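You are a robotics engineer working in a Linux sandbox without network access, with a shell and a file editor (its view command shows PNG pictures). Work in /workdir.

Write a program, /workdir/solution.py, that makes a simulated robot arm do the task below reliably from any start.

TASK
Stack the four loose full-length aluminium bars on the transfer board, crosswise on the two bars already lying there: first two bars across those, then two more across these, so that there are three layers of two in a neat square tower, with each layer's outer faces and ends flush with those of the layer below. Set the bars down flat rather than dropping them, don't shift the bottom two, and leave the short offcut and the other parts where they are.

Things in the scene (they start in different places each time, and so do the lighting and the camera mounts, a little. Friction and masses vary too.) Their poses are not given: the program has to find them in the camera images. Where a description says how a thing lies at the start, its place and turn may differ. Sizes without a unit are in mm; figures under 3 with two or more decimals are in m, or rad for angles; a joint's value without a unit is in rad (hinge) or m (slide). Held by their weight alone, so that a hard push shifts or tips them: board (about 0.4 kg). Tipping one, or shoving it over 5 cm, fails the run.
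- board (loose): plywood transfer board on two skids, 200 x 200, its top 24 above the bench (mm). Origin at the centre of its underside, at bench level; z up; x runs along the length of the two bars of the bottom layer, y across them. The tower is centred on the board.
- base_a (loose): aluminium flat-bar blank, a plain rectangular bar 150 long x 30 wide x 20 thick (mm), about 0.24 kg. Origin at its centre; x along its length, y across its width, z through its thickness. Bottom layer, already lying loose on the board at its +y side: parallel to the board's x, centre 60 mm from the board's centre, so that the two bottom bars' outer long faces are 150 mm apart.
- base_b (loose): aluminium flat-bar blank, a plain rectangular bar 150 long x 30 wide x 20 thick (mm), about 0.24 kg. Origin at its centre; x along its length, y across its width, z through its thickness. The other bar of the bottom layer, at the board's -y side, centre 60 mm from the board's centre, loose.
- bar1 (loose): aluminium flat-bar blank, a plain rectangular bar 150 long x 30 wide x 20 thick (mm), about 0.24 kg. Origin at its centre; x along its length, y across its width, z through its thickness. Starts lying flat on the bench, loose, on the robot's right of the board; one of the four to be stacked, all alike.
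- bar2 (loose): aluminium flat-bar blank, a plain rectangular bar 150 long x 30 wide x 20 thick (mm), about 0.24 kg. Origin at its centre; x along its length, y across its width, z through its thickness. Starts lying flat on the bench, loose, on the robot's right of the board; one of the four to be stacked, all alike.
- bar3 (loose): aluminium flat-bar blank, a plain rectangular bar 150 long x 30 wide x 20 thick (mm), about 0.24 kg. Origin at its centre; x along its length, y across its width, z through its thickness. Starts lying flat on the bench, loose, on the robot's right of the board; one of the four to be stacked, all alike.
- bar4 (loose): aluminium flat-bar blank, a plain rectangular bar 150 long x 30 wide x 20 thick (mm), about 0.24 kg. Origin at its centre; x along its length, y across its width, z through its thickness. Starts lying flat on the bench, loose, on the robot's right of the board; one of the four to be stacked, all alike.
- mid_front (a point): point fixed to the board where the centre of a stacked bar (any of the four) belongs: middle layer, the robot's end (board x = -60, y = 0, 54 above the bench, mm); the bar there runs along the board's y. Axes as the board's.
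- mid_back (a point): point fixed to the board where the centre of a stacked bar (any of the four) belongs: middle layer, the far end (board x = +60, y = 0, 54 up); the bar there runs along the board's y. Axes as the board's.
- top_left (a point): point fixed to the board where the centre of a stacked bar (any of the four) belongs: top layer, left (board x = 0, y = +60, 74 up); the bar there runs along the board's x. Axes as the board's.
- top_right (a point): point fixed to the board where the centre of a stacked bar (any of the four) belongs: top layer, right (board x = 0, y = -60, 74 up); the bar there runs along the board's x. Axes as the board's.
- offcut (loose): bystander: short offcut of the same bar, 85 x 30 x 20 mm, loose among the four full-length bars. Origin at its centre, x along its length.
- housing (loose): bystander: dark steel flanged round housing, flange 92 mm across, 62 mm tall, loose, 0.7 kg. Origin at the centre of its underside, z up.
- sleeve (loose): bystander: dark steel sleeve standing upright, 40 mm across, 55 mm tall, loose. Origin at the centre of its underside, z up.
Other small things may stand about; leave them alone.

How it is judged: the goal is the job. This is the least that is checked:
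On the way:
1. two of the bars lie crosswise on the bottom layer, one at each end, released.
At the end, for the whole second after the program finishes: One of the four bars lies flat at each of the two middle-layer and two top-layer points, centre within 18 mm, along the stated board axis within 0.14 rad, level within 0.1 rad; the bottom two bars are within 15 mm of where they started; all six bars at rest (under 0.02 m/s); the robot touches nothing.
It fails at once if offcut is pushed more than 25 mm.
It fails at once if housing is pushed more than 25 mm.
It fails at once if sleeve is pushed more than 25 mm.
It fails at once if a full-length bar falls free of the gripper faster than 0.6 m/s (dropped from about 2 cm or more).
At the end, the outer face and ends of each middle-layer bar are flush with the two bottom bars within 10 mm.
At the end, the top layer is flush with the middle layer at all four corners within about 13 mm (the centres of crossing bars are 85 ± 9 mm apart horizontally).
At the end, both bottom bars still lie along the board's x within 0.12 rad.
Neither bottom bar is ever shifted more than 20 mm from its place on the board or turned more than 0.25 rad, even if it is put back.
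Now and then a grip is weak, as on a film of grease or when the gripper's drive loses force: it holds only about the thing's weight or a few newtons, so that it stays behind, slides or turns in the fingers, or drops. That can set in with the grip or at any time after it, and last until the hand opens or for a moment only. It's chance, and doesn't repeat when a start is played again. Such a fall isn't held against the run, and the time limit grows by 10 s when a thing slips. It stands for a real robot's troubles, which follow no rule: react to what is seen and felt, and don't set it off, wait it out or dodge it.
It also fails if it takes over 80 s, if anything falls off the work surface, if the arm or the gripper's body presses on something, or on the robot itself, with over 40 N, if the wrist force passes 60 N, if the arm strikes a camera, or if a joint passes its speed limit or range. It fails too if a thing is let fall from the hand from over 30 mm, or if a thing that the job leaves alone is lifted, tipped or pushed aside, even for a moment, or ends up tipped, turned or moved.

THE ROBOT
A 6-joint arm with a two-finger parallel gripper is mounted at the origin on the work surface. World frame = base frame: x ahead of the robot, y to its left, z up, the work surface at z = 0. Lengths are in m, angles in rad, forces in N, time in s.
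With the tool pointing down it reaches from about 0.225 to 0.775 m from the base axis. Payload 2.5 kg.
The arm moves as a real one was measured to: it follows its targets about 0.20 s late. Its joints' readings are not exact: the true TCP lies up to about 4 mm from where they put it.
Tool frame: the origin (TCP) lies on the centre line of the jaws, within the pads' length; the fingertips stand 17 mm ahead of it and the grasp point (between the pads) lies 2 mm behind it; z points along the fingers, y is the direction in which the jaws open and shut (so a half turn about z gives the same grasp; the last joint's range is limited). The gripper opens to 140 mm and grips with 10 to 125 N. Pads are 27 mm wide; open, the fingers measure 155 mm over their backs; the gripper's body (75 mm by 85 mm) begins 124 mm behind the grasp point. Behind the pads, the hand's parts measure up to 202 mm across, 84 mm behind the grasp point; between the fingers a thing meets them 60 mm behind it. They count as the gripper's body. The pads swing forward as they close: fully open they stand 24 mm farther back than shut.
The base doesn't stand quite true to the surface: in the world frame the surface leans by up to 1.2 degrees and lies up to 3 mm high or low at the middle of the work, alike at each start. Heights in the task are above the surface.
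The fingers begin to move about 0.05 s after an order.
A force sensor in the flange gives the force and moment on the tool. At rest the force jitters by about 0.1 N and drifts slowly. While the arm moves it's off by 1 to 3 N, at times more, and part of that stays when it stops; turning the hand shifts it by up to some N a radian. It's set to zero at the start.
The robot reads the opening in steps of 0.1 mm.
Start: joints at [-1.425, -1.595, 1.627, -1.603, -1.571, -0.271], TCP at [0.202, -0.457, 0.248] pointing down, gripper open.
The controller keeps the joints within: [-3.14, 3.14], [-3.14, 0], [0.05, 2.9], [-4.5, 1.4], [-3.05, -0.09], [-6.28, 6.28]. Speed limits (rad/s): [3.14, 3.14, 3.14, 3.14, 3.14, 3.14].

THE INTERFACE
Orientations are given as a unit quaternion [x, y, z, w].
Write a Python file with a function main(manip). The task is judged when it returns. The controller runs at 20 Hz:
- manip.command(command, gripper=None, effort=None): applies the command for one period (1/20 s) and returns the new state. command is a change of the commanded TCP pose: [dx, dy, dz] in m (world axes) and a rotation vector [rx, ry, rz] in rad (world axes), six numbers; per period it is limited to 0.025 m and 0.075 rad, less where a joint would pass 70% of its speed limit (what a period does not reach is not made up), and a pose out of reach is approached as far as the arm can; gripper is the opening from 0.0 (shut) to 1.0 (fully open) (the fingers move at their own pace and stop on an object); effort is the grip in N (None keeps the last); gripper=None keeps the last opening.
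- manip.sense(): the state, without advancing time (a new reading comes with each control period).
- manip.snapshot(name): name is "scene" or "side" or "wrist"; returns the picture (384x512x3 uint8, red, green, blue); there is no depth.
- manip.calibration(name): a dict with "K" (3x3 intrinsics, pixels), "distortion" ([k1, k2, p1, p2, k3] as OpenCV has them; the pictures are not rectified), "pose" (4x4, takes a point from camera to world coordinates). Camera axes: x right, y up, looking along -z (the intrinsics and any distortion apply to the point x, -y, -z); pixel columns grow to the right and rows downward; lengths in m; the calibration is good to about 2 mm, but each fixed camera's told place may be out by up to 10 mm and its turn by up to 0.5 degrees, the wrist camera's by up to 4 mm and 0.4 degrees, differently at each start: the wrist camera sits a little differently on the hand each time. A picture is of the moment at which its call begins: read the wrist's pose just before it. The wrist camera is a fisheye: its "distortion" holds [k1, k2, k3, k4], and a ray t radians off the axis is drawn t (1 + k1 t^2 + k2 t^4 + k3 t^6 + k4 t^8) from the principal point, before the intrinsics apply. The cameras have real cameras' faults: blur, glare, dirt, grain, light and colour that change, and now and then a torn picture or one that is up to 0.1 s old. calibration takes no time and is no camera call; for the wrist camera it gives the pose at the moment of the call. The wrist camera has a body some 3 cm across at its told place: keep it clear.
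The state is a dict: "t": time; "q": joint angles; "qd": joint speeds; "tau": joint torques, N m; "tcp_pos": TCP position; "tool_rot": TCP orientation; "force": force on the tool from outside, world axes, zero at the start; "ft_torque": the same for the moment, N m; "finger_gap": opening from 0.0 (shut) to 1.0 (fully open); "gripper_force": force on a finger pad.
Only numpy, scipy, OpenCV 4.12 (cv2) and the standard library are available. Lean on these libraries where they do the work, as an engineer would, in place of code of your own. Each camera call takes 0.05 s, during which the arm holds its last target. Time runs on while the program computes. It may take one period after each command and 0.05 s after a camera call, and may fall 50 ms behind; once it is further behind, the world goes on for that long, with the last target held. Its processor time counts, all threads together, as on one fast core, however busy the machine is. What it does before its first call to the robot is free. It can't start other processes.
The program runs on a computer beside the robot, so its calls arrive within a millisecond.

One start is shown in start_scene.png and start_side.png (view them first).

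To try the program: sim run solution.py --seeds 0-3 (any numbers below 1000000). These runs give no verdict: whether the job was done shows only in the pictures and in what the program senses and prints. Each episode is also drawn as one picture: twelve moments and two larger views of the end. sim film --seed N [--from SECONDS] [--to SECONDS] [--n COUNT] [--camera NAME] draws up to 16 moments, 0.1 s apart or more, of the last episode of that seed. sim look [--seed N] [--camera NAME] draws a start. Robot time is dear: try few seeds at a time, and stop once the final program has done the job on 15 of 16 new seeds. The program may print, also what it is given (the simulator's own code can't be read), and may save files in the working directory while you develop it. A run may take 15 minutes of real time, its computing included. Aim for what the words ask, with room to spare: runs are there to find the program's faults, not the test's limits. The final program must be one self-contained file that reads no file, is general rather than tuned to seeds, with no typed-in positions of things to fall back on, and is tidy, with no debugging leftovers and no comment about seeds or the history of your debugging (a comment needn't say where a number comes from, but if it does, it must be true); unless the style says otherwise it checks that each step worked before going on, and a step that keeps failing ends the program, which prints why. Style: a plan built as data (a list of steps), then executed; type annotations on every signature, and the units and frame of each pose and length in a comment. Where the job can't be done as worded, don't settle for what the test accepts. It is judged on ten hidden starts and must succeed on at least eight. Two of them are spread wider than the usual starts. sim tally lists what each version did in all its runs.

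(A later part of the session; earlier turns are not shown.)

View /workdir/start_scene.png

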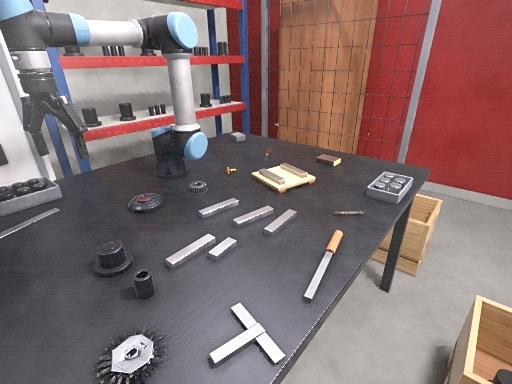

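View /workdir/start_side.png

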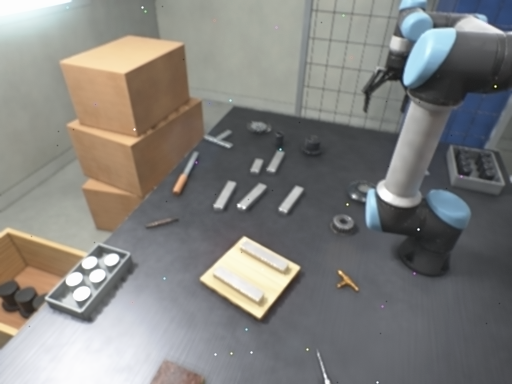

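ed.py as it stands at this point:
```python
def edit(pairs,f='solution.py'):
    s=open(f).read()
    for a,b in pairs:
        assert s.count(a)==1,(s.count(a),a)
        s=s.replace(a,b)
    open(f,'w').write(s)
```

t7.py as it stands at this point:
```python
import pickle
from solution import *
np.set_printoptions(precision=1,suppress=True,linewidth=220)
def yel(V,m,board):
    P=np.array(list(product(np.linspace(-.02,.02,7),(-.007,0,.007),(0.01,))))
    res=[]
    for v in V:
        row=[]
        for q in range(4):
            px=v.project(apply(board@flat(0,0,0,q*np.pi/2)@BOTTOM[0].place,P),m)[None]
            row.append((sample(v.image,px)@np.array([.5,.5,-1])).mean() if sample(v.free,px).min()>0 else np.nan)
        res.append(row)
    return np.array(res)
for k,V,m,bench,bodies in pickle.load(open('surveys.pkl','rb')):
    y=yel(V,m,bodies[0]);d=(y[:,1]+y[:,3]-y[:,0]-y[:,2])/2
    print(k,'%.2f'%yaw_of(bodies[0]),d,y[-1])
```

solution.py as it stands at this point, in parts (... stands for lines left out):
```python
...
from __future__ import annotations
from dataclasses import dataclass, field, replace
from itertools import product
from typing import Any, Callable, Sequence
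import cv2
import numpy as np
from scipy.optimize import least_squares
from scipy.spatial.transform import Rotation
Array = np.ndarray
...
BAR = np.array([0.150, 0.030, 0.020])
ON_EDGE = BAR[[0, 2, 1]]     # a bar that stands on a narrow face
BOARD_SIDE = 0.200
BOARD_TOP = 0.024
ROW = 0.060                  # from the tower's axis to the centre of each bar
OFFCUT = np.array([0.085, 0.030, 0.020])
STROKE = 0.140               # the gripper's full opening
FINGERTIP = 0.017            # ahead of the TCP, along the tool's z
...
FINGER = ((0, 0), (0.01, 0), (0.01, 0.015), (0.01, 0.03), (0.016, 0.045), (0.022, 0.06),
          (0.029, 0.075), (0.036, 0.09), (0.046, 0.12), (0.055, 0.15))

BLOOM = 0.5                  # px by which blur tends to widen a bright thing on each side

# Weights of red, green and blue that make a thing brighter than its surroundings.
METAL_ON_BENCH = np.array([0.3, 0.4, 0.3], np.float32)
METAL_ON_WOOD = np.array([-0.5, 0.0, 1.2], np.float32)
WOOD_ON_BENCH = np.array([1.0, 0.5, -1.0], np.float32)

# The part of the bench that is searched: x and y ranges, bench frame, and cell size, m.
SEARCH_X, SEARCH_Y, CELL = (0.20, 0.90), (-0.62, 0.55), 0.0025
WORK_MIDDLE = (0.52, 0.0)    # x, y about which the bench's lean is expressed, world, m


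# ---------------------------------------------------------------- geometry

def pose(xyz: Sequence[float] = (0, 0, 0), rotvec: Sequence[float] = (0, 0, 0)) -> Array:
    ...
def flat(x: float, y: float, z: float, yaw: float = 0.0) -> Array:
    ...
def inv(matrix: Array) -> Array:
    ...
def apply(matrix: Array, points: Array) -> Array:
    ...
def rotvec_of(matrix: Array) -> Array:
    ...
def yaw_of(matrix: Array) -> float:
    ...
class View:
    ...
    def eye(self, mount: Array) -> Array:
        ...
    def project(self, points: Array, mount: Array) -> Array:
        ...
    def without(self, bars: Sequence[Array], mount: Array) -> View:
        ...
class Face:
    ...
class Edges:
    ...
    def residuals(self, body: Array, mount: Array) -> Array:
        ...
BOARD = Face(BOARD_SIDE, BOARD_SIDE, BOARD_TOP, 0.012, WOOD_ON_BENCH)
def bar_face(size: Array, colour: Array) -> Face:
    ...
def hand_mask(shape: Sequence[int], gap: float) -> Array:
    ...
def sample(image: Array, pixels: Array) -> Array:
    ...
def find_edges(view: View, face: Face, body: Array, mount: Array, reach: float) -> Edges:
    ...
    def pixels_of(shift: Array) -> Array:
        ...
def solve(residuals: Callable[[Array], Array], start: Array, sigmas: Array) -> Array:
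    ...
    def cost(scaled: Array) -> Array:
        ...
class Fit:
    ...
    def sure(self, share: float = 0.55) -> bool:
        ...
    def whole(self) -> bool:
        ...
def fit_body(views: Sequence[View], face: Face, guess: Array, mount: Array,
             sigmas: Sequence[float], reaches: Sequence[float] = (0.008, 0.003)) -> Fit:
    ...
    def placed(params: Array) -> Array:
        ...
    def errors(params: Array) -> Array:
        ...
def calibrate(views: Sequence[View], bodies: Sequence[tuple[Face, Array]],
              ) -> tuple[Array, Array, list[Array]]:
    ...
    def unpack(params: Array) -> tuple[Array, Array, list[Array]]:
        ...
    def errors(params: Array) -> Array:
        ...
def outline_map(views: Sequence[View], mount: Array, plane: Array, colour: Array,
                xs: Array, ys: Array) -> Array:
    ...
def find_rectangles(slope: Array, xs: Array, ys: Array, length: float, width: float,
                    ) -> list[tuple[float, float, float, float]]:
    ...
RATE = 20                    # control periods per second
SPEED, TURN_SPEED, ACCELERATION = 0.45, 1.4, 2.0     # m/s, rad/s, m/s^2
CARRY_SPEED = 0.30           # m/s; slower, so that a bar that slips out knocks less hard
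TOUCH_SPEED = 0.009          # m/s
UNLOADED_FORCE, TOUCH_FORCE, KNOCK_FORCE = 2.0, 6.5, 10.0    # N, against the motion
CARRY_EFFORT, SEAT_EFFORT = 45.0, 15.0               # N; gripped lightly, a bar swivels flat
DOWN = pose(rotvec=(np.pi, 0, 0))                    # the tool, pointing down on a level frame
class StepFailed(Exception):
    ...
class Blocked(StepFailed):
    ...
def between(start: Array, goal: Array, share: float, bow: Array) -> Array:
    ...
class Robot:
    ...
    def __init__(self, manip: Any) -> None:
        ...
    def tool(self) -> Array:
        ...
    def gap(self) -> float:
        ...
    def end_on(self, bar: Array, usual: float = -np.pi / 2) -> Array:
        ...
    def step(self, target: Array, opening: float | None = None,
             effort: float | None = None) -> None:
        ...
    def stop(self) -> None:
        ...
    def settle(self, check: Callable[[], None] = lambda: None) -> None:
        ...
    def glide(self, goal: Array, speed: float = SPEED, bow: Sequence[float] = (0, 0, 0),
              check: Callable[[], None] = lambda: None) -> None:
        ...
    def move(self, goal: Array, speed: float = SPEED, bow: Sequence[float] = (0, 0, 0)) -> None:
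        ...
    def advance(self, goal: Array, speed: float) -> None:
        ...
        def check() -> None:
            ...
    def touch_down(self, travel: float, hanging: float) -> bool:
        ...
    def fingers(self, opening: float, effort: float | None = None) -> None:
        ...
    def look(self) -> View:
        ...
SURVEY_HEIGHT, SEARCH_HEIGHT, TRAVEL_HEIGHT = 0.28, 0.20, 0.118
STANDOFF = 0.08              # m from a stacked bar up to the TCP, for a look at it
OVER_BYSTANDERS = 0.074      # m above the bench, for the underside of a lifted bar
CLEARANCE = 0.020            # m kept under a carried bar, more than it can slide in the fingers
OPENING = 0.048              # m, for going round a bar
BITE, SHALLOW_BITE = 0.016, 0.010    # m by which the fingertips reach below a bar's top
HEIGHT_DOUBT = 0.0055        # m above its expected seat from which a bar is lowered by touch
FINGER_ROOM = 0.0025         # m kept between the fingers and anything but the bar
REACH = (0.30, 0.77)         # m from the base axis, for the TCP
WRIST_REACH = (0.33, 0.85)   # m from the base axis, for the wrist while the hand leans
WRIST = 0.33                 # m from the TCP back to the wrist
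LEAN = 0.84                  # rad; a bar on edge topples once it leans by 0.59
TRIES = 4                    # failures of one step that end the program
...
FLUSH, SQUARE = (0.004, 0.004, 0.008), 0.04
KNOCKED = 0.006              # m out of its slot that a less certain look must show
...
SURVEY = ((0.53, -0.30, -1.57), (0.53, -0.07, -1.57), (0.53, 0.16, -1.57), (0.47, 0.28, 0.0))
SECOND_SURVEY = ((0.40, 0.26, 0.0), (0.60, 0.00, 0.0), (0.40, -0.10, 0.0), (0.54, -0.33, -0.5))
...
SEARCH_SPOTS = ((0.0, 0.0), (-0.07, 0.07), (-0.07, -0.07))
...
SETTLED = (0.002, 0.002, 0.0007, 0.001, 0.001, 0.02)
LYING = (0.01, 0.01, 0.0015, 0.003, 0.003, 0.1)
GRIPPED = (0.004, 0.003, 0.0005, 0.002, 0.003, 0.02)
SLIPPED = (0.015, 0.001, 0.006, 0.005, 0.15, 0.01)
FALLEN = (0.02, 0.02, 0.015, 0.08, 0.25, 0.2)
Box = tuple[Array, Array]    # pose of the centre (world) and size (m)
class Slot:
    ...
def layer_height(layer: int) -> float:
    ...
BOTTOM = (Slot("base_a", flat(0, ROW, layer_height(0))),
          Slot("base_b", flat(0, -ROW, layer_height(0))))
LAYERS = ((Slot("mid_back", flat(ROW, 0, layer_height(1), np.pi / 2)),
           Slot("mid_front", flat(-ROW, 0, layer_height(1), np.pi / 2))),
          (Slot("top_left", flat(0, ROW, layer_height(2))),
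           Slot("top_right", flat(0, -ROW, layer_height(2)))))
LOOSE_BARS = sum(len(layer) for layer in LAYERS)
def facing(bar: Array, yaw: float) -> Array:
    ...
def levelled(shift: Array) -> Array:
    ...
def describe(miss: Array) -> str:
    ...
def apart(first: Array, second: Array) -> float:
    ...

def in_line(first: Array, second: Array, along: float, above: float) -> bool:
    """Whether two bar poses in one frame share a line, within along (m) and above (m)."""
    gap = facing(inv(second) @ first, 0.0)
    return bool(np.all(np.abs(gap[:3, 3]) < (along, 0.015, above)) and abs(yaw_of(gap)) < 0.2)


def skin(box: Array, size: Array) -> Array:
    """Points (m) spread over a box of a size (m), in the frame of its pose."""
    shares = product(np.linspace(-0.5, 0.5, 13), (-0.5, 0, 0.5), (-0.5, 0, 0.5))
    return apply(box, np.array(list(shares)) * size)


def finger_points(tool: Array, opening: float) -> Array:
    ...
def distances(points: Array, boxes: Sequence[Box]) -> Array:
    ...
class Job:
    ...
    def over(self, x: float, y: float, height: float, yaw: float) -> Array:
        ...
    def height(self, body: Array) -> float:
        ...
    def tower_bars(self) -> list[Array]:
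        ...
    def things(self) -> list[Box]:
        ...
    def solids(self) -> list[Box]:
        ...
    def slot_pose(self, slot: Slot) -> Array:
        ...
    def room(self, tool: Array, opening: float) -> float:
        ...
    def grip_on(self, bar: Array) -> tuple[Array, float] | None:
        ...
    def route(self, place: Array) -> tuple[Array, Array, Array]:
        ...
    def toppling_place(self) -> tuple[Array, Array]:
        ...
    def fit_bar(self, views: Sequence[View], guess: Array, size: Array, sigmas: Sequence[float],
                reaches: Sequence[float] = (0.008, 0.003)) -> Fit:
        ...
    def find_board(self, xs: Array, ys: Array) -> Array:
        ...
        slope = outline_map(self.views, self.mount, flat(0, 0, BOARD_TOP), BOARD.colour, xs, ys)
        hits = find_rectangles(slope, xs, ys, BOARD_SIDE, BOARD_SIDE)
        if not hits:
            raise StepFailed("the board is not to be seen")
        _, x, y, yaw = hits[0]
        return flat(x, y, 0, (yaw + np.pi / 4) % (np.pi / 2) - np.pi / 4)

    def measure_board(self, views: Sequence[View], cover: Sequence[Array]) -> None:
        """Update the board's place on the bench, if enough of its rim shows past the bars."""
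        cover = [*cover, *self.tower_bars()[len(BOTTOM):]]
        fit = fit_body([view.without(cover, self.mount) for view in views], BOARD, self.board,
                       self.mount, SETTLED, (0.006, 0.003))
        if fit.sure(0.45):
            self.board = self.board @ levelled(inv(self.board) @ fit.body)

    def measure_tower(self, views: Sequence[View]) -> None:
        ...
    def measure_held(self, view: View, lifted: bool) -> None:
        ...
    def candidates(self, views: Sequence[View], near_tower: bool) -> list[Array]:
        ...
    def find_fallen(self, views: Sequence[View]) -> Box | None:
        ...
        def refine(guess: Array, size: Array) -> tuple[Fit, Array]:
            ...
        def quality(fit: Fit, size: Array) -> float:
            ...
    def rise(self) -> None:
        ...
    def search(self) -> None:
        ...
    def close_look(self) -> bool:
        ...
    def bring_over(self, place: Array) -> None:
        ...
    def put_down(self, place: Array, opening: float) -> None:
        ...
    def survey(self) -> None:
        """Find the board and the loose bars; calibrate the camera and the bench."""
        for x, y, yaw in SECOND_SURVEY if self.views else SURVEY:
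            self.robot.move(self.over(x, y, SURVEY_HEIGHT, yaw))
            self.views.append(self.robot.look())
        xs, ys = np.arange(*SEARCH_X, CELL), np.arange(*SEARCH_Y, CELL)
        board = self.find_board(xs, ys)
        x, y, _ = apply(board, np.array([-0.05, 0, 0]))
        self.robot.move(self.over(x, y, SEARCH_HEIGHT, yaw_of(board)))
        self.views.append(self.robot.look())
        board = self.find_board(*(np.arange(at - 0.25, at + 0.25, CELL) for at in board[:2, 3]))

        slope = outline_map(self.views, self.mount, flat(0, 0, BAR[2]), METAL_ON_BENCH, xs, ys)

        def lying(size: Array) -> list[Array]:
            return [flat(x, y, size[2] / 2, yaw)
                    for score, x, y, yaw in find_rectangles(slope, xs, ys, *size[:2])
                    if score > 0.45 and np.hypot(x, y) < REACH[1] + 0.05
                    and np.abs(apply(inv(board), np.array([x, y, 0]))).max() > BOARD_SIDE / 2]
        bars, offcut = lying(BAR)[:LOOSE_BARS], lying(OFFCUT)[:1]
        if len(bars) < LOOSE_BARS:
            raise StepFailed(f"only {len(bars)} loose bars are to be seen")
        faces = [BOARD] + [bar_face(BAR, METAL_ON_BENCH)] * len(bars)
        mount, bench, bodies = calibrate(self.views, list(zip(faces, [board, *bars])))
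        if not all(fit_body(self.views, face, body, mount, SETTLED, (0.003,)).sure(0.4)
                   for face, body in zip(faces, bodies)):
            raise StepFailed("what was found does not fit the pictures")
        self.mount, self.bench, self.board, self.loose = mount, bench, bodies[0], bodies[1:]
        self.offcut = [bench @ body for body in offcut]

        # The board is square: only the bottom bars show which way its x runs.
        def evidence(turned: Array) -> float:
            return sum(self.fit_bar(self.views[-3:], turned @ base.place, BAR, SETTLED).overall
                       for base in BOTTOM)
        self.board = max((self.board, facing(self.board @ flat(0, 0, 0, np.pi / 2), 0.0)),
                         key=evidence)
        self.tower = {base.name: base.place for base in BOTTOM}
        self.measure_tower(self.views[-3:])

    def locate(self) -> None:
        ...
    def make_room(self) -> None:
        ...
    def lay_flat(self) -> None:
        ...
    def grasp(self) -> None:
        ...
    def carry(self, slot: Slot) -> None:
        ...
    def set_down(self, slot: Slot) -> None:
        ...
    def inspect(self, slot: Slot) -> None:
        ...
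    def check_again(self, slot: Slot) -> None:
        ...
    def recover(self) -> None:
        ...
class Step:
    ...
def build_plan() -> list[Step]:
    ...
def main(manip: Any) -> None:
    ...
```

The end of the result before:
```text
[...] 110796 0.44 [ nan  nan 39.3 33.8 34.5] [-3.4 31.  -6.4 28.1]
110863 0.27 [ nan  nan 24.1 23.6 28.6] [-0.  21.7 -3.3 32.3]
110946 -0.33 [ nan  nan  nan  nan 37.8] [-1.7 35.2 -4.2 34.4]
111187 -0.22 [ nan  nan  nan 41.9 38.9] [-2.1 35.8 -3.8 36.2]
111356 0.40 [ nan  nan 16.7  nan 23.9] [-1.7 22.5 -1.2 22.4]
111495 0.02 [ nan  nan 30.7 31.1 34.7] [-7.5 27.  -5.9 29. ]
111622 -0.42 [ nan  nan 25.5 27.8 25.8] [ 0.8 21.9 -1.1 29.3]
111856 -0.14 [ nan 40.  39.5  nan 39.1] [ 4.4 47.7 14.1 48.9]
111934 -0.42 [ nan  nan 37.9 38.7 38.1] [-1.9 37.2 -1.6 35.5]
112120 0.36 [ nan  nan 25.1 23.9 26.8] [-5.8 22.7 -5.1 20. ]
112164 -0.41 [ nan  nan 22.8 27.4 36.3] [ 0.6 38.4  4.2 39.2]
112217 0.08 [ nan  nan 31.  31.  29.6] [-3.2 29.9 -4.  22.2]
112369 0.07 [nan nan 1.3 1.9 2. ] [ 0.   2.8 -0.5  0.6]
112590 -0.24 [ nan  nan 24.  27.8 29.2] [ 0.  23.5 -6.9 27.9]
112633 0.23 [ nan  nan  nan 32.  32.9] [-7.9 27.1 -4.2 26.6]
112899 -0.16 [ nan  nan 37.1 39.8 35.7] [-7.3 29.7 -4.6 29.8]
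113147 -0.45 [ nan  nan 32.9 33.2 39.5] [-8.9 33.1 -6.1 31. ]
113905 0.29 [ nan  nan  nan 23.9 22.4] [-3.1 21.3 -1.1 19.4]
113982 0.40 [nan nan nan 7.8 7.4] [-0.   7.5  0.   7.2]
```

```bash
cd /workdir; cat > e.py <<'E'
from ed import edit
s=open('solution.py').read()
a=s.index("        slope = outline_map(self.views, self.mount, flat(0, 0, BAR[2]), METAL_ON_BENCH, xs, ys)\n")
b=s.index("        self.tower = {base.name: base.place for base in BOTTOM}\n")
new='''        mount, bench = pose(), pose()
        for _ in range(2):   # the pictures agree better once calibrated, so a bar may show then
            slope = outline_map(self.views, mount, bench @ flat(0, 0, BAR[2]), METAL_ON_BENCH,
                                xs, ys)
            bars = lying_beside(board, BAR, slope, xs, ys)[:LOOSE_BARS]
            faces = [BOARD] + [bar_face(BAR, METAL_ON_BENCH)] * len(bars)
            mount, bench, bodies = calibrate(self.views, list(zip(faces, [board, *bars])))
            if len(bars) == LOOSE_BARS:
                break
        else:
            raise StepFailed(f"only {len(bars)} loose bars are to be seen")
        if not all(fit_body(self.views, face, body, mount, SETTLED, (0.003,)).sure(0.4)
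                   for face, body in zip(faces, bodies)):
            raise StepFailed("what was found does not fit the pictures")
        self.mount, self.bench, self.loose = mount, bench, bodies[1:]
        self.offcut = [bench @ body for body in lying_beside(board, OFFCUT, slope, xs, ys)[:1]]
        self.board = self.along_bottom_bars(bodies[0], self.views[-1])
'''
open('solution.py','w').write(s[:a]+new+s[b:])
edit([
('''        for x, y, yaw in SECOND_SURVEY if self.views else SURVEY:
''','''        self.robot.step(self.robot.target, STROKE)
        for x, y, yaw in SECOND_SURVEY if self.views else SURVEY:
'''),
('''    def measure_board(self''','''    def along_bottom_bars(self, board: Array, view: View) -> Array:
        """The square board's pose, turned by a quarter if its x lies across the bottom bars.

        The bars are grey where the wood is yellow. If glare hides the difference, x is
        taken to lead away from the robot.
        """
        middles = np.array(list(product(np.linspace(-0.02, 0.02, 7), (-0.007, 0, 0.007),
                                        (BAR[2] / 2,))))

        def yellowness(turned: Array) -> float:
            points = np.vstack([apply(turned @ base.place, middles) for base in BOTTOM])
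            return float(np.mean(sample(view.image, view.project(points, self.mount)[None])
                                 @ YELLOW))
        across = facing(board @ flat(0, 0, 0, np.pi / 2), 0.0)
        doubt = COLOUR_NOISE * np.cos(2 * yaw_of(board))
        return across if yellowness(across) < yellowness(board) - doubt else board

    def measure_board(self'''),
('''WOOD_ON_BENCH = np.array([1.0, 0.5, -1.0], np.float32)
''','''WOOD_ON_BENCH = np.array([1.0, 0.5, -1.0], np.float32)
YELLOW = np.array([0.5, 0.5, -1.0], np.float32)
COLOUR_NOISE = 3.0           # grey levels; a smaller difference in colour proves nothing
'''),
('''def skin(box''','''def lying_beside(board: Array, size: Array, slope: Array, xs: Array, ys: Array) -> list[Array]:
    """Boxes of a size (m) that an outline map shows within reach and off the board, best first.

    Poses and the map's grid xs, ys (m) are in the bench frame.
    """
    return [flat(x, y, size[2] / 2, yaw)
            for score, x, y, yaw in find_rectangles(slope, xs, ys, *size[:2])
            if score > 0.45 and np.hypot(x, y) < REACH[1] + 0.05
            and np.abs(apply(inv(board), np.array([x, y, 0]))).max() > BOARD_SIDE / 2]


def skin(box'''),
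])
E
python e.py; cat > t8.py <<'E'
import pickle
from solution import *
bad=0
for k,V,m,bench,bodies in pickle.load(open('surveys.pkl','rb')):
    j=Job(None,mount=m);b=bodies[0];q=facing(b@flat(0,0,0,np.pi/2),0.)
    r1=j.along_bottom_bars(b,V[-1]);r2=j.along_bottom_bars(q,V[-1])
    print(k,abs(np.sin(yaw_of(r1)-yaw_of(b)))<.01,abs(np.sin(yaw_of(r2)-yaw_of(b)))<.01,end='; ')
E
python t8.py; echo; sed -n '/def survey/,/def locate/p' solution.py; awk 'length>100' solution.py; sim run solution.py --seeds 314,307,0 2>&1 | tail -40
```

```text
109662 True True; 109727 True True; 109762 True True; 110363 True True; 110374 True True; 110414 True True; 110629 True True; 110638 True True; 110672 True True; 110796 True True; 110863 True True; 110946 True True; 111187 True True; 111356 True True; 111495 True True; 111622 True True; 111856 True True; 111934 True True; 112120 True True; 112164 True True; 112217 True True; 112369 True True; 112590 True True; 112633 True True; 112899 True True; 113147 True True; 113905 True True; 113982 True True; 
    def survey(self) -> None:
        """Find the board and the loose bars; calibrate the camera and the bench."""
        self.robot.step(self.robot.target, STROKE)
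        for x, y, yaw in SECOND_SURVEY if self.views else SURVEY:
            self.robot.move(self.over(x, y, SURVEY_HEIGHT, yaw))
            self.views.append(self.robot.look())
        xs, ys = np.arange(*SEARCH_X, CELL), np.arange(*SEARCH_Y, CELL)
        board = self.find_board(xs, ys)
        x, y, _ = apply(board, np.array([-0.05, 0, 0]))
        self.robot.move(self.over(x, y, SEARCH_HEIGHT, yaw_of(board)))
        self.views.append(self.robot.look())
        board = self.find_board(*(np.arange(at - 0.25, at + 0.25, CELL) for at in board[:2, 3]))

        mount, bench = pose(), pose()
        for _ in range(2):   # the pictures agree better once calibrated, so a bar may show then
            slope = outline_map(self.views, mount, bench @ flat(0, 0, BAR[2]), METAL_ON_BENCH,
                                xs, ys)
            bars = lying_beside(board, BAR, slope, xs, ys)[:LOOSE_BARS]
            faces = [BOARD] + [bar_face(BAR, METAL_ON_BENCH)] * len(bars)
            mount, bench, bodies = calibrate(self.views, list(zip(faces, [board, *bars])))
            if len(bars) == LOOSE_BARS:
                break
        else:
            raise StepFailed(f"only {len(bars)} loose bars are to be seen")
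        if not all(fit_body(self.views, face, body, mount, SETTLED, (0.003,)).sure(0.4)
                   for face, body in zip(faces, bodies)):
            raise StepFailed("what was found does not fit the pictures")
        self.mount, self.bench, self.loose = mount, bench, bodies[1:]
        self.offcut = [bench @ body for body in lying_beside(board, OFFCUT, slope, xs, ys)[:1]]
        self.board = self.along_bottom_bars(bodies[0], self.views[-1])
        self.tower = {base.name: base.place for base in BOTTOM}
        self.measure_tower(self.views[-3:])

    def locate(self) -> None:
seed 314: ran (53.03 s, 1.97 s of it while the program computed)
  peaks (forces smoothed over 0.04 s; joint_speed as a share of its limit): {'wrist_N': 10.06, 'joint_speed': 0.41}
  printed:
    mid_back seen in place: -0.4 mm along, -0.2 mm across, +0.3 mm up, +0.010 rad
    mid_front seen in place: +0.3 mm along, -0.5 mm across, +1.7 mm up, +0.006 rad
    top_left seen in place: +0.2 mm along, -0.1 mm across, +0.9 mm up, +0.008 rad
    top_right seen in place: +0.2 mm along, -0.1 mm across, -0.2 mm up, +0.009 rad
    The tower is finished at 51.6 s.
seed 307: ran (52.83 s, 2.77 s of it while the program computed)
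  peaks (forces smoothed over 0.04 s; joint_speed as a share of its limit): {'wrist_N': 13.57, 'joint_speed': 0.43}
  printed:
    mid_back seen in place: -0.9 mm along, -0.9 mm across, +2.5 mm up, -0.002 rad
    mid_front seen in place: -0.7 mm along, -0.5 mm across, +2.2 mm up, +0.000 rad
    top_left seen in place: -1.2 mm along, +0.3 mm across, +1.7 mm up, +0.000 rad
    top_right seen in place: +1.9 mm along, -0.4 mm across, -0.3 mm up, -0.001 rad
    The tower is finished at 51.5 s.
seed 0: ran (54.06 s, 1.86 s of it while the program computed)
  peaks (forces smoothed over 0.04 s; joint_speed as a share of its limit): {'wrist_N': 11.98, 'joint_speed': 0.49}
  printed:
    13.9 s, mid_back: carry it: the bar slipped out of the fingers
    mid_back seen in place: +0.2 mm along, -0.4 mm across, +2.5 mm up, -0.000 rad
    mid_front seen in place: +0.1 mm along, -0.4 mm across, +1.7 mm up, +0.004 rad
    top_left seen in place: +0.3 mm along, -0.1 mm across, +2.2 mm up, -0.000 rad
    top_right seen in place: +0.6 mm along, +0.0 mm across, +1.6 mm up, +0.001 rad
    The tower is finished at 52.7 s.
seed 0 drawn, picture: /workdir/pics/film_100_0.png
seed 307 drawn, picture: /workdir/pics/film_100_307.png
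seed 314 drawn, picture: /workdir/pics/film_100_314.png
3 run
```

```bash
cd /workdir; sim run solution.py --seeds 400-407 > b1.txt 2>&1; sim run solution.py --seeds 408-415 > b2.txt 2>&1; cat b1.txt b2.txt | grep -v drawn
cat > mont.py <<'E'
import cv2,glob,sys,os,numpy as np
T=[]
for s in sys.argv[1:]:
    f=max(glob.glob(f'pics/film_*_{s}.png'),key=os.path.getmtime);im=cv2.imread(f)
    t=np.hstack([im[790:1000,200:460],im[880:1090,720:1000]]);cv2.putText(t,s,(4,20),0,.7,(0,255,255),2);T.append(t)
while len(T)%3:T.append(T[0]*0)
cv2.imwrite('m.png',np.vstack([np.hstack(T[i:i+3]) for i in range(0,len(T),3)]))
E
python mont.py $(seq 400 415) 314 307
```

View /workdir/m.png

```text
seed 400: ran (64.53 s, 3.78 s of it while the program computed)
  peaks (forces smoothed over 0.04 s; joint_speed as a share of its limit): {'wrist_N': 11.53, 'joint_speed': 0.41}
  printed:
    8.3 s, survey the bench: only 3 loose bars are to be seen
    mid_back seen in place: +0.3 mm along, -0.7 mm across, +0.7 mm up, -0.003 rad
    mid_front seen in place: +0.5 mm along, -0.4 mm across, +1.2 mm up, +0.001 rad
    top_left seen in place: -0.3 mm along, +0.2 mm across, +2.6 mm up, -0.002 rad
    top_right seen in place: +0.1 mm along, +0.1 mm across, +0.8 mm up, +0.004 rad
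    The tower is finished at 63.2 s.
seed 401: ran (52.92 s, 1.97 s of it while the program computed)
  peaks (forces smoothed over 0.04 s; joint_speed as a share of its limit): {'wrist_N': 12.07, 'joint_speed': 0.41}
  printed:
    mid_back seen in place: -0.2 mm along, -0.5 mm across, +4.0 mm up, +0.006 rad
    mid_front seen in place: -0.9 mm along, -0.1 mm across, +2.6 mm up, +0.000 rad
    top_left seen in place: +0.1 mm along, -0.1 mm across, +1.4 mm up, +0.003 rad
    top_right seen in place: +0.6 mm along, +0.1 mm across, +0.7 mm up, +0.008 rad
    The tower is finished at 51.6 s.
seed 402: ran (53.63 s, 2.42 s of it while the program computed)
  peaks (forces smoothed over 0.04 s; joint_speed as a share of its limit): {'wrist_N': 12.03, 'joint_speed': 0.5}
  printed:
    mid_back seen in place: +0.3 mm along, -0.3 mm across, -0.3 mm up, -0.001 rad
    mid_front seen in place: +0.4 mm along, -0.5 mm across, -0.0 mm up, +0.001 rad
    top_left seen in place: -0.2 mm along, +0.2 mm across, -0.1 mm up, +0.003 rad
    top_right seen in place: +0.1 mm along, +0.7 mm across, +1.4 mm up, +0.005 rad
    The tower is finished at 52.3 s.
seed 403: ran (54.98 s, 0.98 s of it while the program computed)
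  peaks (forces smoothed over 0.04 s; joint_speed as a share of its limit): {'wrist_N': 13.3, 'joint_speed': 0.44}
  printed:
    mid_back seen in place: -0.4 mm along, -0.5 mm across, +0.7 mm up, +0.002 rad
    mid_front seen in place: +0.2 mm along, -0.4 mm across, +0.7 mm up, -0.001 rad
    top_left seen in place: +0.2 mm along, -0.3 mm across, +0.4 mm up, -0.004 rad
    top_right seen in place: +0.1 mm along, -0.5 mm across, -0.3 mm up, +0.002 rad
    The tower is finished at 53.6 s.
seed 404: ran (50.89 s, 1.84 s of it while the program computed)
  peaks (forces smoothed over 0.04 s; joint_speed as a share of its limit): {'wrist_N': 12.51, 'joint_speed': 0.41}
  printed:
    mid_back seen in place: +0.4 mm along, -0.2 mm across, +0.1 mm up, -0.001 rad
    mid_front seen in place: +1.0 mm along, +0.3 mm across, +3.3 mm up, -0.009 rad
    top_left seen in place: +0.4 mm along, +0.2 mm across, +1.7 mm up, +0.009 rad
    top_right seen in place: +0.1 mm along, +0.4 mm across, +0.3 mm up, +0.004 rad
    The tower is finished at 49.5 s.
seed 405: ran (51.33 s, 2.27 s of it while the program computed)
  peaks (forces smoothed over 0.04 s; joint_speed as a share of its limit): {'wrist_N': 14.27, 'joint_speed': 0.69}
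  printed:
    mid_back seen in place: -0.4 mm along, -0.6 mm across, -1.7 mm up, -0.001 rad
    mid_front seen in place: -0.5 mm along, -0.7 mm across, -0.1 mm up, -0.014 rad
    top_left seen in place: -0.0 mm along, -0.3 mm across, +2.3 mm up, +0.005 rad
    top_right seen in place: +0.1 mm along, +0.3 mm across, +0.4 mm up, -0.000 rad
    The tower is finished at 49.8 s.
seed 406: ran (52.37 s, 1.87 s of it while the program computed)
  peaks (forces smoothed over 0.04 s; joint_speed as a share of its limit): {'wrist_N': 13.79, 'joint_speed': 0.41}
  printed:
    mid_back seen in place: +0.2 mm along, -0.4 mm across, +2.1 mm up, -0.004 rad
    mid_front seen in place: +0.2 mm along, -0.0 mm across, +2.3 mm up, +0.009 rad
    top_left seen in place: +0.6 mm along, +0.2 mm across, +1.3 mm up, +0.004 rad
    top_right seen in place: +0.8 mm along, -0.1 mm across, +1.7 mm up, +0.003 rad
    The tower is finished at 51.0 s.
seed 407: ran (57.35 s, 2.35 s of it while the program computed)
  peaks (forces smoothed over 0.04 s; joint_speed as a share of its limit): {'wrist_N': 14.23, 'joint_speed': 0.41}
  printed:
    mid_back seen in place: +0.4 mm along, +0.2 mm across, +2.4 mm up, +0.010 rad
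    mid_front seen in place: -0.5 mm along, +0.4 mm across, -1.1 mm up, +0.013 rad
    top_left seen in place: +0.4 mm along, -0.2 mm across, +1.5 mm up, +0.006 rad
    45.6 s, top_right: carry it: the bar slipped out of the fingers
    top_right seen in place: +0.5 mm along, -0.4 mm across, +1.9 mm up, +0.008 rad
    The tower is finished at 56.0 s.
8 run
seed 408: ran (52.59 s, 1.69 s of it while the program computed)
  peaks (forces smoothed over 0.04 s; joint_speed as a share of its limit): {'wrist_N': 11.04, 'joint_speed': 0.41}
  printed:
    mid_back seen in place: +0.4 mm along, +0.0 mm across, +1.4 mm up, +0.006 rad
    mid_front seen in place: +0.8 mm along, -0.2 mm across, +1.1 mm up, +0.009 rad
    top_left seen in place: -0.4 mm along, -0.2 mm across, +0.4 mm up, +0.009 rad
    top_right seen in place: +0.1 mm along, -0.1 mm across, -0.3 mm up, +0.006 rad
    The tower is finished at 51.2 s.
seed 409: ran (51.98 s, 1.63 s of it while the program computed)
  peaks (forces smoothed over 0.04 s; joint_speed as a share of its limit): {'wrist_N': 11.63, 'joint_speed': 0.46}
  printed:
    mid_back seen in place: -0.2 mm along, -0.7 mm across, -0.5 mm up, +0.001 rad
    mid_front seen in place: +0.3 mm along, -0.5 mm across, -1.1 mm up, -0.001 rad
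    top_left seen in place: +0.4 mm along, -0.2 mm across, -0.2 mm up, -0.001 rad
    top_right seen in place: +0.1 mm along, -0.4 mm across, -0.6 mm up, -0.002 rad
    The tower is finished at 50.6 s.
seed 410: ran (54.13 s, 2.73 s of it while the program computed)
  peaks (forces smoothed over 0.04 s; joint_speed as a share of its limit): {'wrist_N': 12.46, 'joint_speed': 0.41}
  printed:
    mid_back seen in place: +0.5 mm along, -0.0 mm across, -0.0 mm up, -0.002 rad
    mid_front seen in place: +0.8 mm along, -0.3 mm across, +0.1 mm up, +0.005 rad
    top_left seen in place: -0.2 mm along, +0.0 mm across, -0.5 mm up, +0.001 rad
    top_right seen in place: +0.2 mm along, +0.2 mm across, +0.0 mm up, +0.013 rad
    The tower is finished at 52.8 s.
seed 411: ran (55.98 s, 2.48 s of it while the program computed)
  peaks (forces smoothed over 0.04 s; joint_speed as a share of its limit): {'wrist_N': 10.96, 'joint_speed': 0.41}
  printed:
    mid_back seen in place: -0.0 mm along, -0.2 mm across, +2.4 mm up, -0.003 rad
    mid_front seen in place: +0.0 mm along, -0.4 mm across, +0.9 mm up, +0.001 rad
    top_left seen in place: +0.4 mm along, +0.3 mm across, +1.1 mm up, +0.007 rad
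    top_right seen in place: +0.3 mm along, -0.4 mm across, +1.0 mm up, +0.010 rad
    The tower is finished at 54.6 s.
seed 412: ran (55.79 s, 2.14 s of it while the program computed)
  peaks (forces smoothed over 0.04 s; joint_speed as a share of its limit): {'wrist_N': 9.59, 'joint_speed': 0.43}
  printed:
    mid_back seen in place: -0.0 mm along, -0.4 mm across, -1.9 mm up, +0.002 rad
    mid_front seen in place: +0.8 mm along, -0.1 mm across, +2.3 mm up, +0.003 rad
    top_left seen in place: -0.2 mm along, +0.1 mm across, +0.1 mm up, +0.002 rad
    top_right seen in place: -0.3 mm along, +0.1 mm across, +1.0 mm up, +0.007 rad
    The tower is finished at 54.4 s.
seed 413: ran (50.37 s, 1.22 s of it while the program computed)
  peaks (forces smoothed over 0.04 s; joint_speed as a share of its limit): {'wrist_N': 12.24, 'joint_speed': 0.57}
  printed:
    mid_back seen in place: -0.1 mm along, -0.1 mm across, +0.6 mm up, +0.010 rad
    mid_front seen in place: -0.7 mm along, +0.0 mm across, +3.4 mm up, +0.006 rad
    top_left seen in place: +0.2 mm along, -0.1 mm across, -0.1 mm up, +0.008 rad
    top_right seen in place: +0.0 mm along, +0.1 mm across, -0.5 mm up, +0.005 rad
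    The tower is finished at 49.0 s.
seed 414: ran (57.49 s, 2.49 s of it while the program computed)
  peaks (forces smoothed over 0.04 s; joint_speed as a share of its limit): {'wrist_N': 9.66, 'joint_speed': 0.41}
  printed:
    mid_back seen in place: -0.1 mm along, +0.2 mm across, +1.3 mm up, -0.002 rad
    mid_front seen in place: +0.1 mm along, +0.1 mm across, +1.2 mm up, +0.018 rad
    34.3 s, top_left: carry it: the bar slipped out of the fingers
    top_left seen in place: -0.5 mm along, -0.2 mm across, -1.9 mm up, +0.005 rad
    top_right seen in place: -0.4 mm along, -0.1 mm across, -1.6 mm up, +0.013 rad
    The tower is finished at 56.1 s.
seed 415: ran (54.46 s, 1.81 s of it while the program computed)
  peaks (forces smoothed over 0.04 s; joint_speed as a share of its limit): {'wrist_N': 9.52, 'joint_speed': 0.41}
  printed:
    mid_back seen in place: -0.0 mm along, -0.3 mm across, -0.4 mm up, -0.003 rad
    mid_front seen in place: +0.3 mm along, -0.4 mm across, -0.5 mm up, +0.005 rad
    32.0 s, top_left: carry it: the bar slipped out of the fingers
    top_left seen in place: -0.2 mm along, -0.1 mm across, +0.8 mm up, +0.007 rad
    top_right seen in place: -0.2 mm along, -0.7 mm across, +0.4 mm up, +0.005 rad
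    The tower is finished at 53.1 s.
8 run
```

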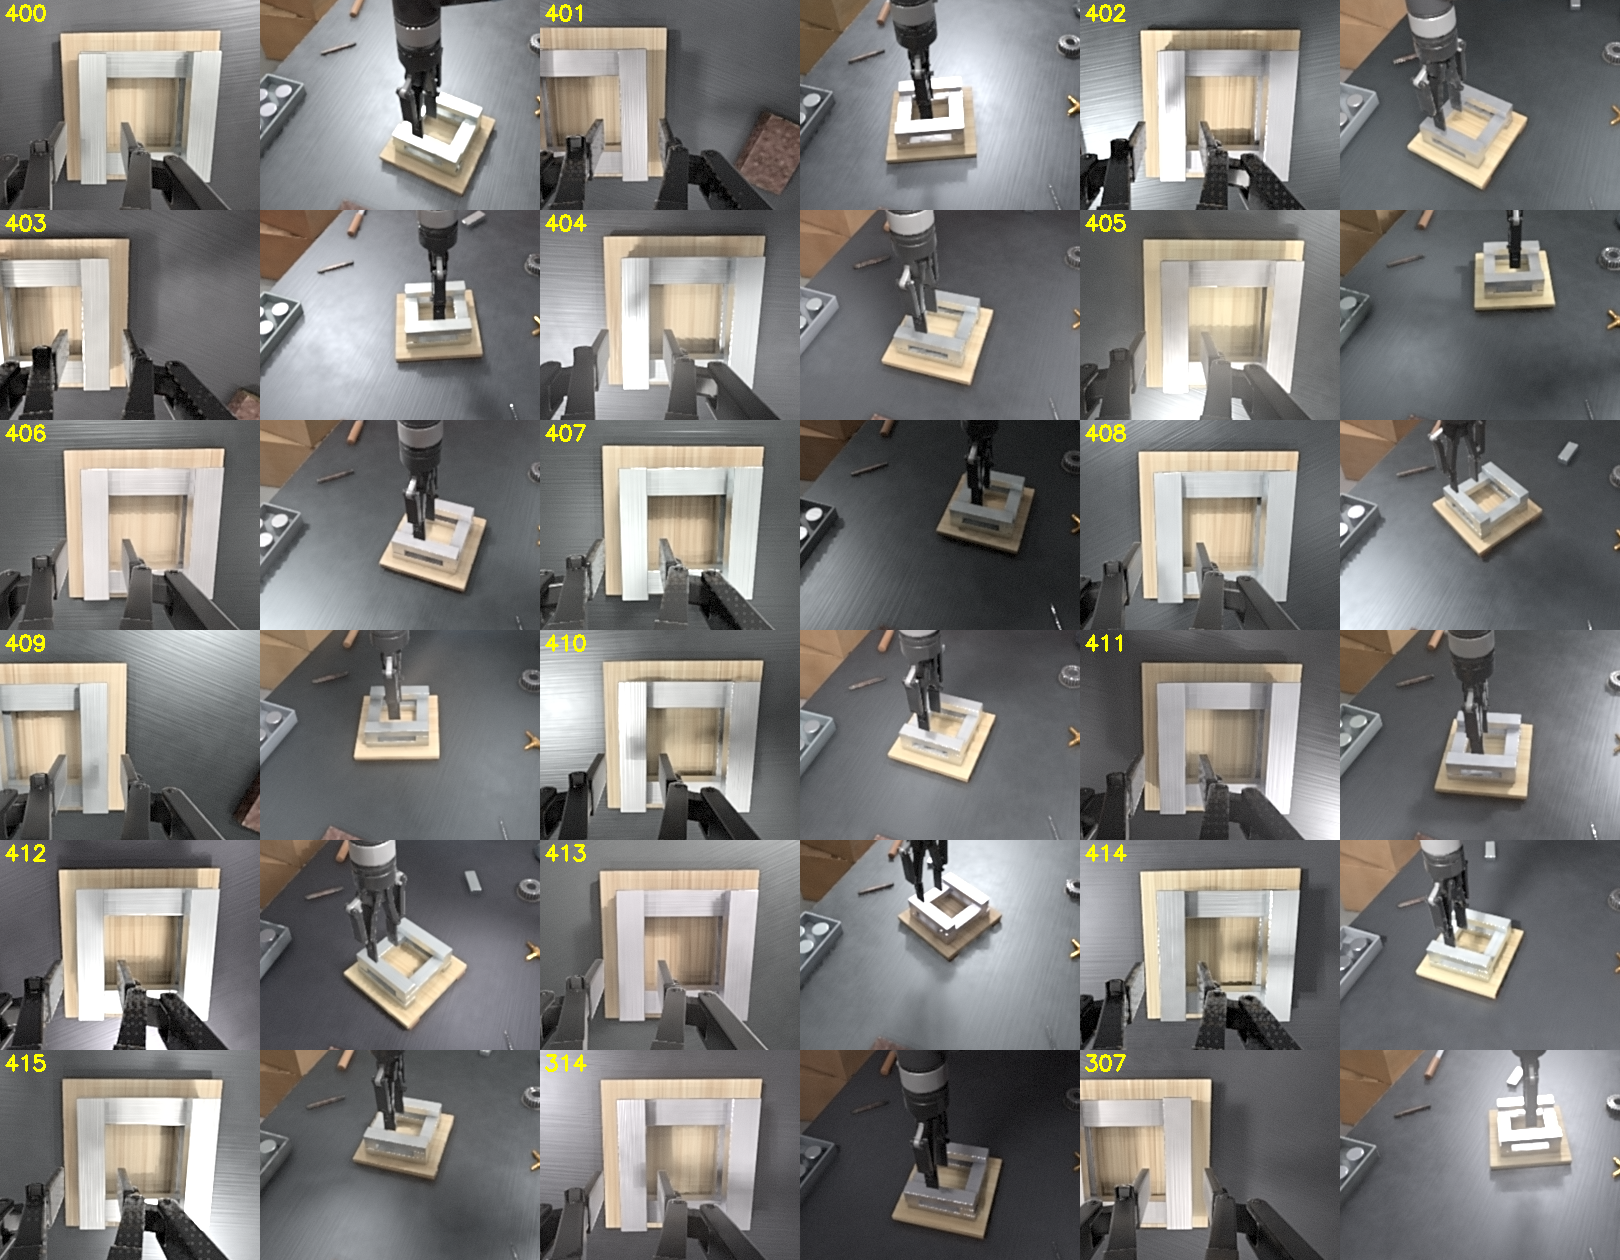

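```bash
cd /workdir; sim tally | tail -25; grep -n -i -E "seed|debug|pickle|open\(" solution.py; tail -32 solution.py
```

```text
versions 1-13: 34 runs
version 14, dev.py: 3 runs, on seeds 17-19; peak wrist force 13 N, highest fall 48 mm, largest shift of a thing to be left alone 0 mm
version 15, solution.py: 16 runs, on seeds 100-115; peak wrist force 14 N, highest fall 2 mm, largest shift of a thing to be left alone 0 mm
version 16, dev.py: 2 runs, on seeds 20-21; peak wrist force 14 N, highest fall 0 mm, largest shift of a thing to be left alone 0 mm
version 17, dev2.py: 2 runs, on seeds 0,105; peak wrist force 62 N, highest fall 0 mm, largest shift of a thing to be left alone 0 mm
version 18, dev.py: 1 runs, on seeds 21; peak wrist force 12 N, highest fall 16 mm, largest shift of a thing to be left alone 0 mm
version 19, dev2.py: 2 runs, on seeds 0,106; peak wrist force 11 N, highest fall 0 mm, largest shift of a thing to be left alone 0 mm
version 20, solution.py: 16 runs, on seeds 200-215; peak wrist force 44 N, highest fall 7 mm, largest shift of a thing to be left alone 0 mm
version 21, dev2.py: 1 runs, on seeds 214; peak wrist force 15 N, highest fall 0 mm, largest shift of a thing to be left alone 0 mm
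version 22, dev2.py: 1 runs, on seeds 214; peak wrist force 27 N, highest fall 0 mm, largest shift of a thing to be left alone 0 mm
version 23, solution.py: 16 runs, on seeds 300-315; peak wrist force 16 N, highest fall 3 mm, largest shift of a thing to be left alone 0 mm
version 24, dev.py: 3 runs, on seeds 307,314-315; peak wrist force 2 N, highest fall 0 mm, largest shift of a thing to be left alone 0 mm
version 25, solution.py as it stands: 19 runs, on seeds 0,307,314,400-415; peak wrist force 14 N, highest fall 0 mm, largest shift of a thing to be left alone 0 mm
                         ("make room round it", Job.make_room, ()),
                         ("lay it flat", Job.lay_flat, ()),
                         ("grasp it", Job.grasp, ()),
                         ("carry it", Job.carry, (slot,)),
                         ("set it down", Job.set_down, (slot,)),
                         ("inspect it", Job.inspect, (slot,)))]
        plan.append(Step(f"{layer[0].name}: check it again", Job.check_again, layer[:1],
                         layer_start))
    return plan


def main(manip: Any) -> None:
    """Run the plan, going back after a failure, until it ends or one step keeps failing."""
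    plan = build_plan()
    failures = [0] * len(plan)
    job = Job(Robot(manip))
    index = 0
    while index < len(plan):
        step = plan[index]
        try:
            if step.fills not in job.tower:
                step.action(job, *step.arguments)
            index += 1
        except StepFailed as failure:
            print(f"{job.robot.state['t']:.1f} s, {step.name}: {failure}")
            job.recover()
            failures[index] += 1
            if failures[index] >= TRIES:
                print(f"Giving up: '{step.name}' failed {TRIES} times.")
                return
            index = step.retry
    print(f"The tower is finished at {job.robot.state['t']:.1f} s.")
```

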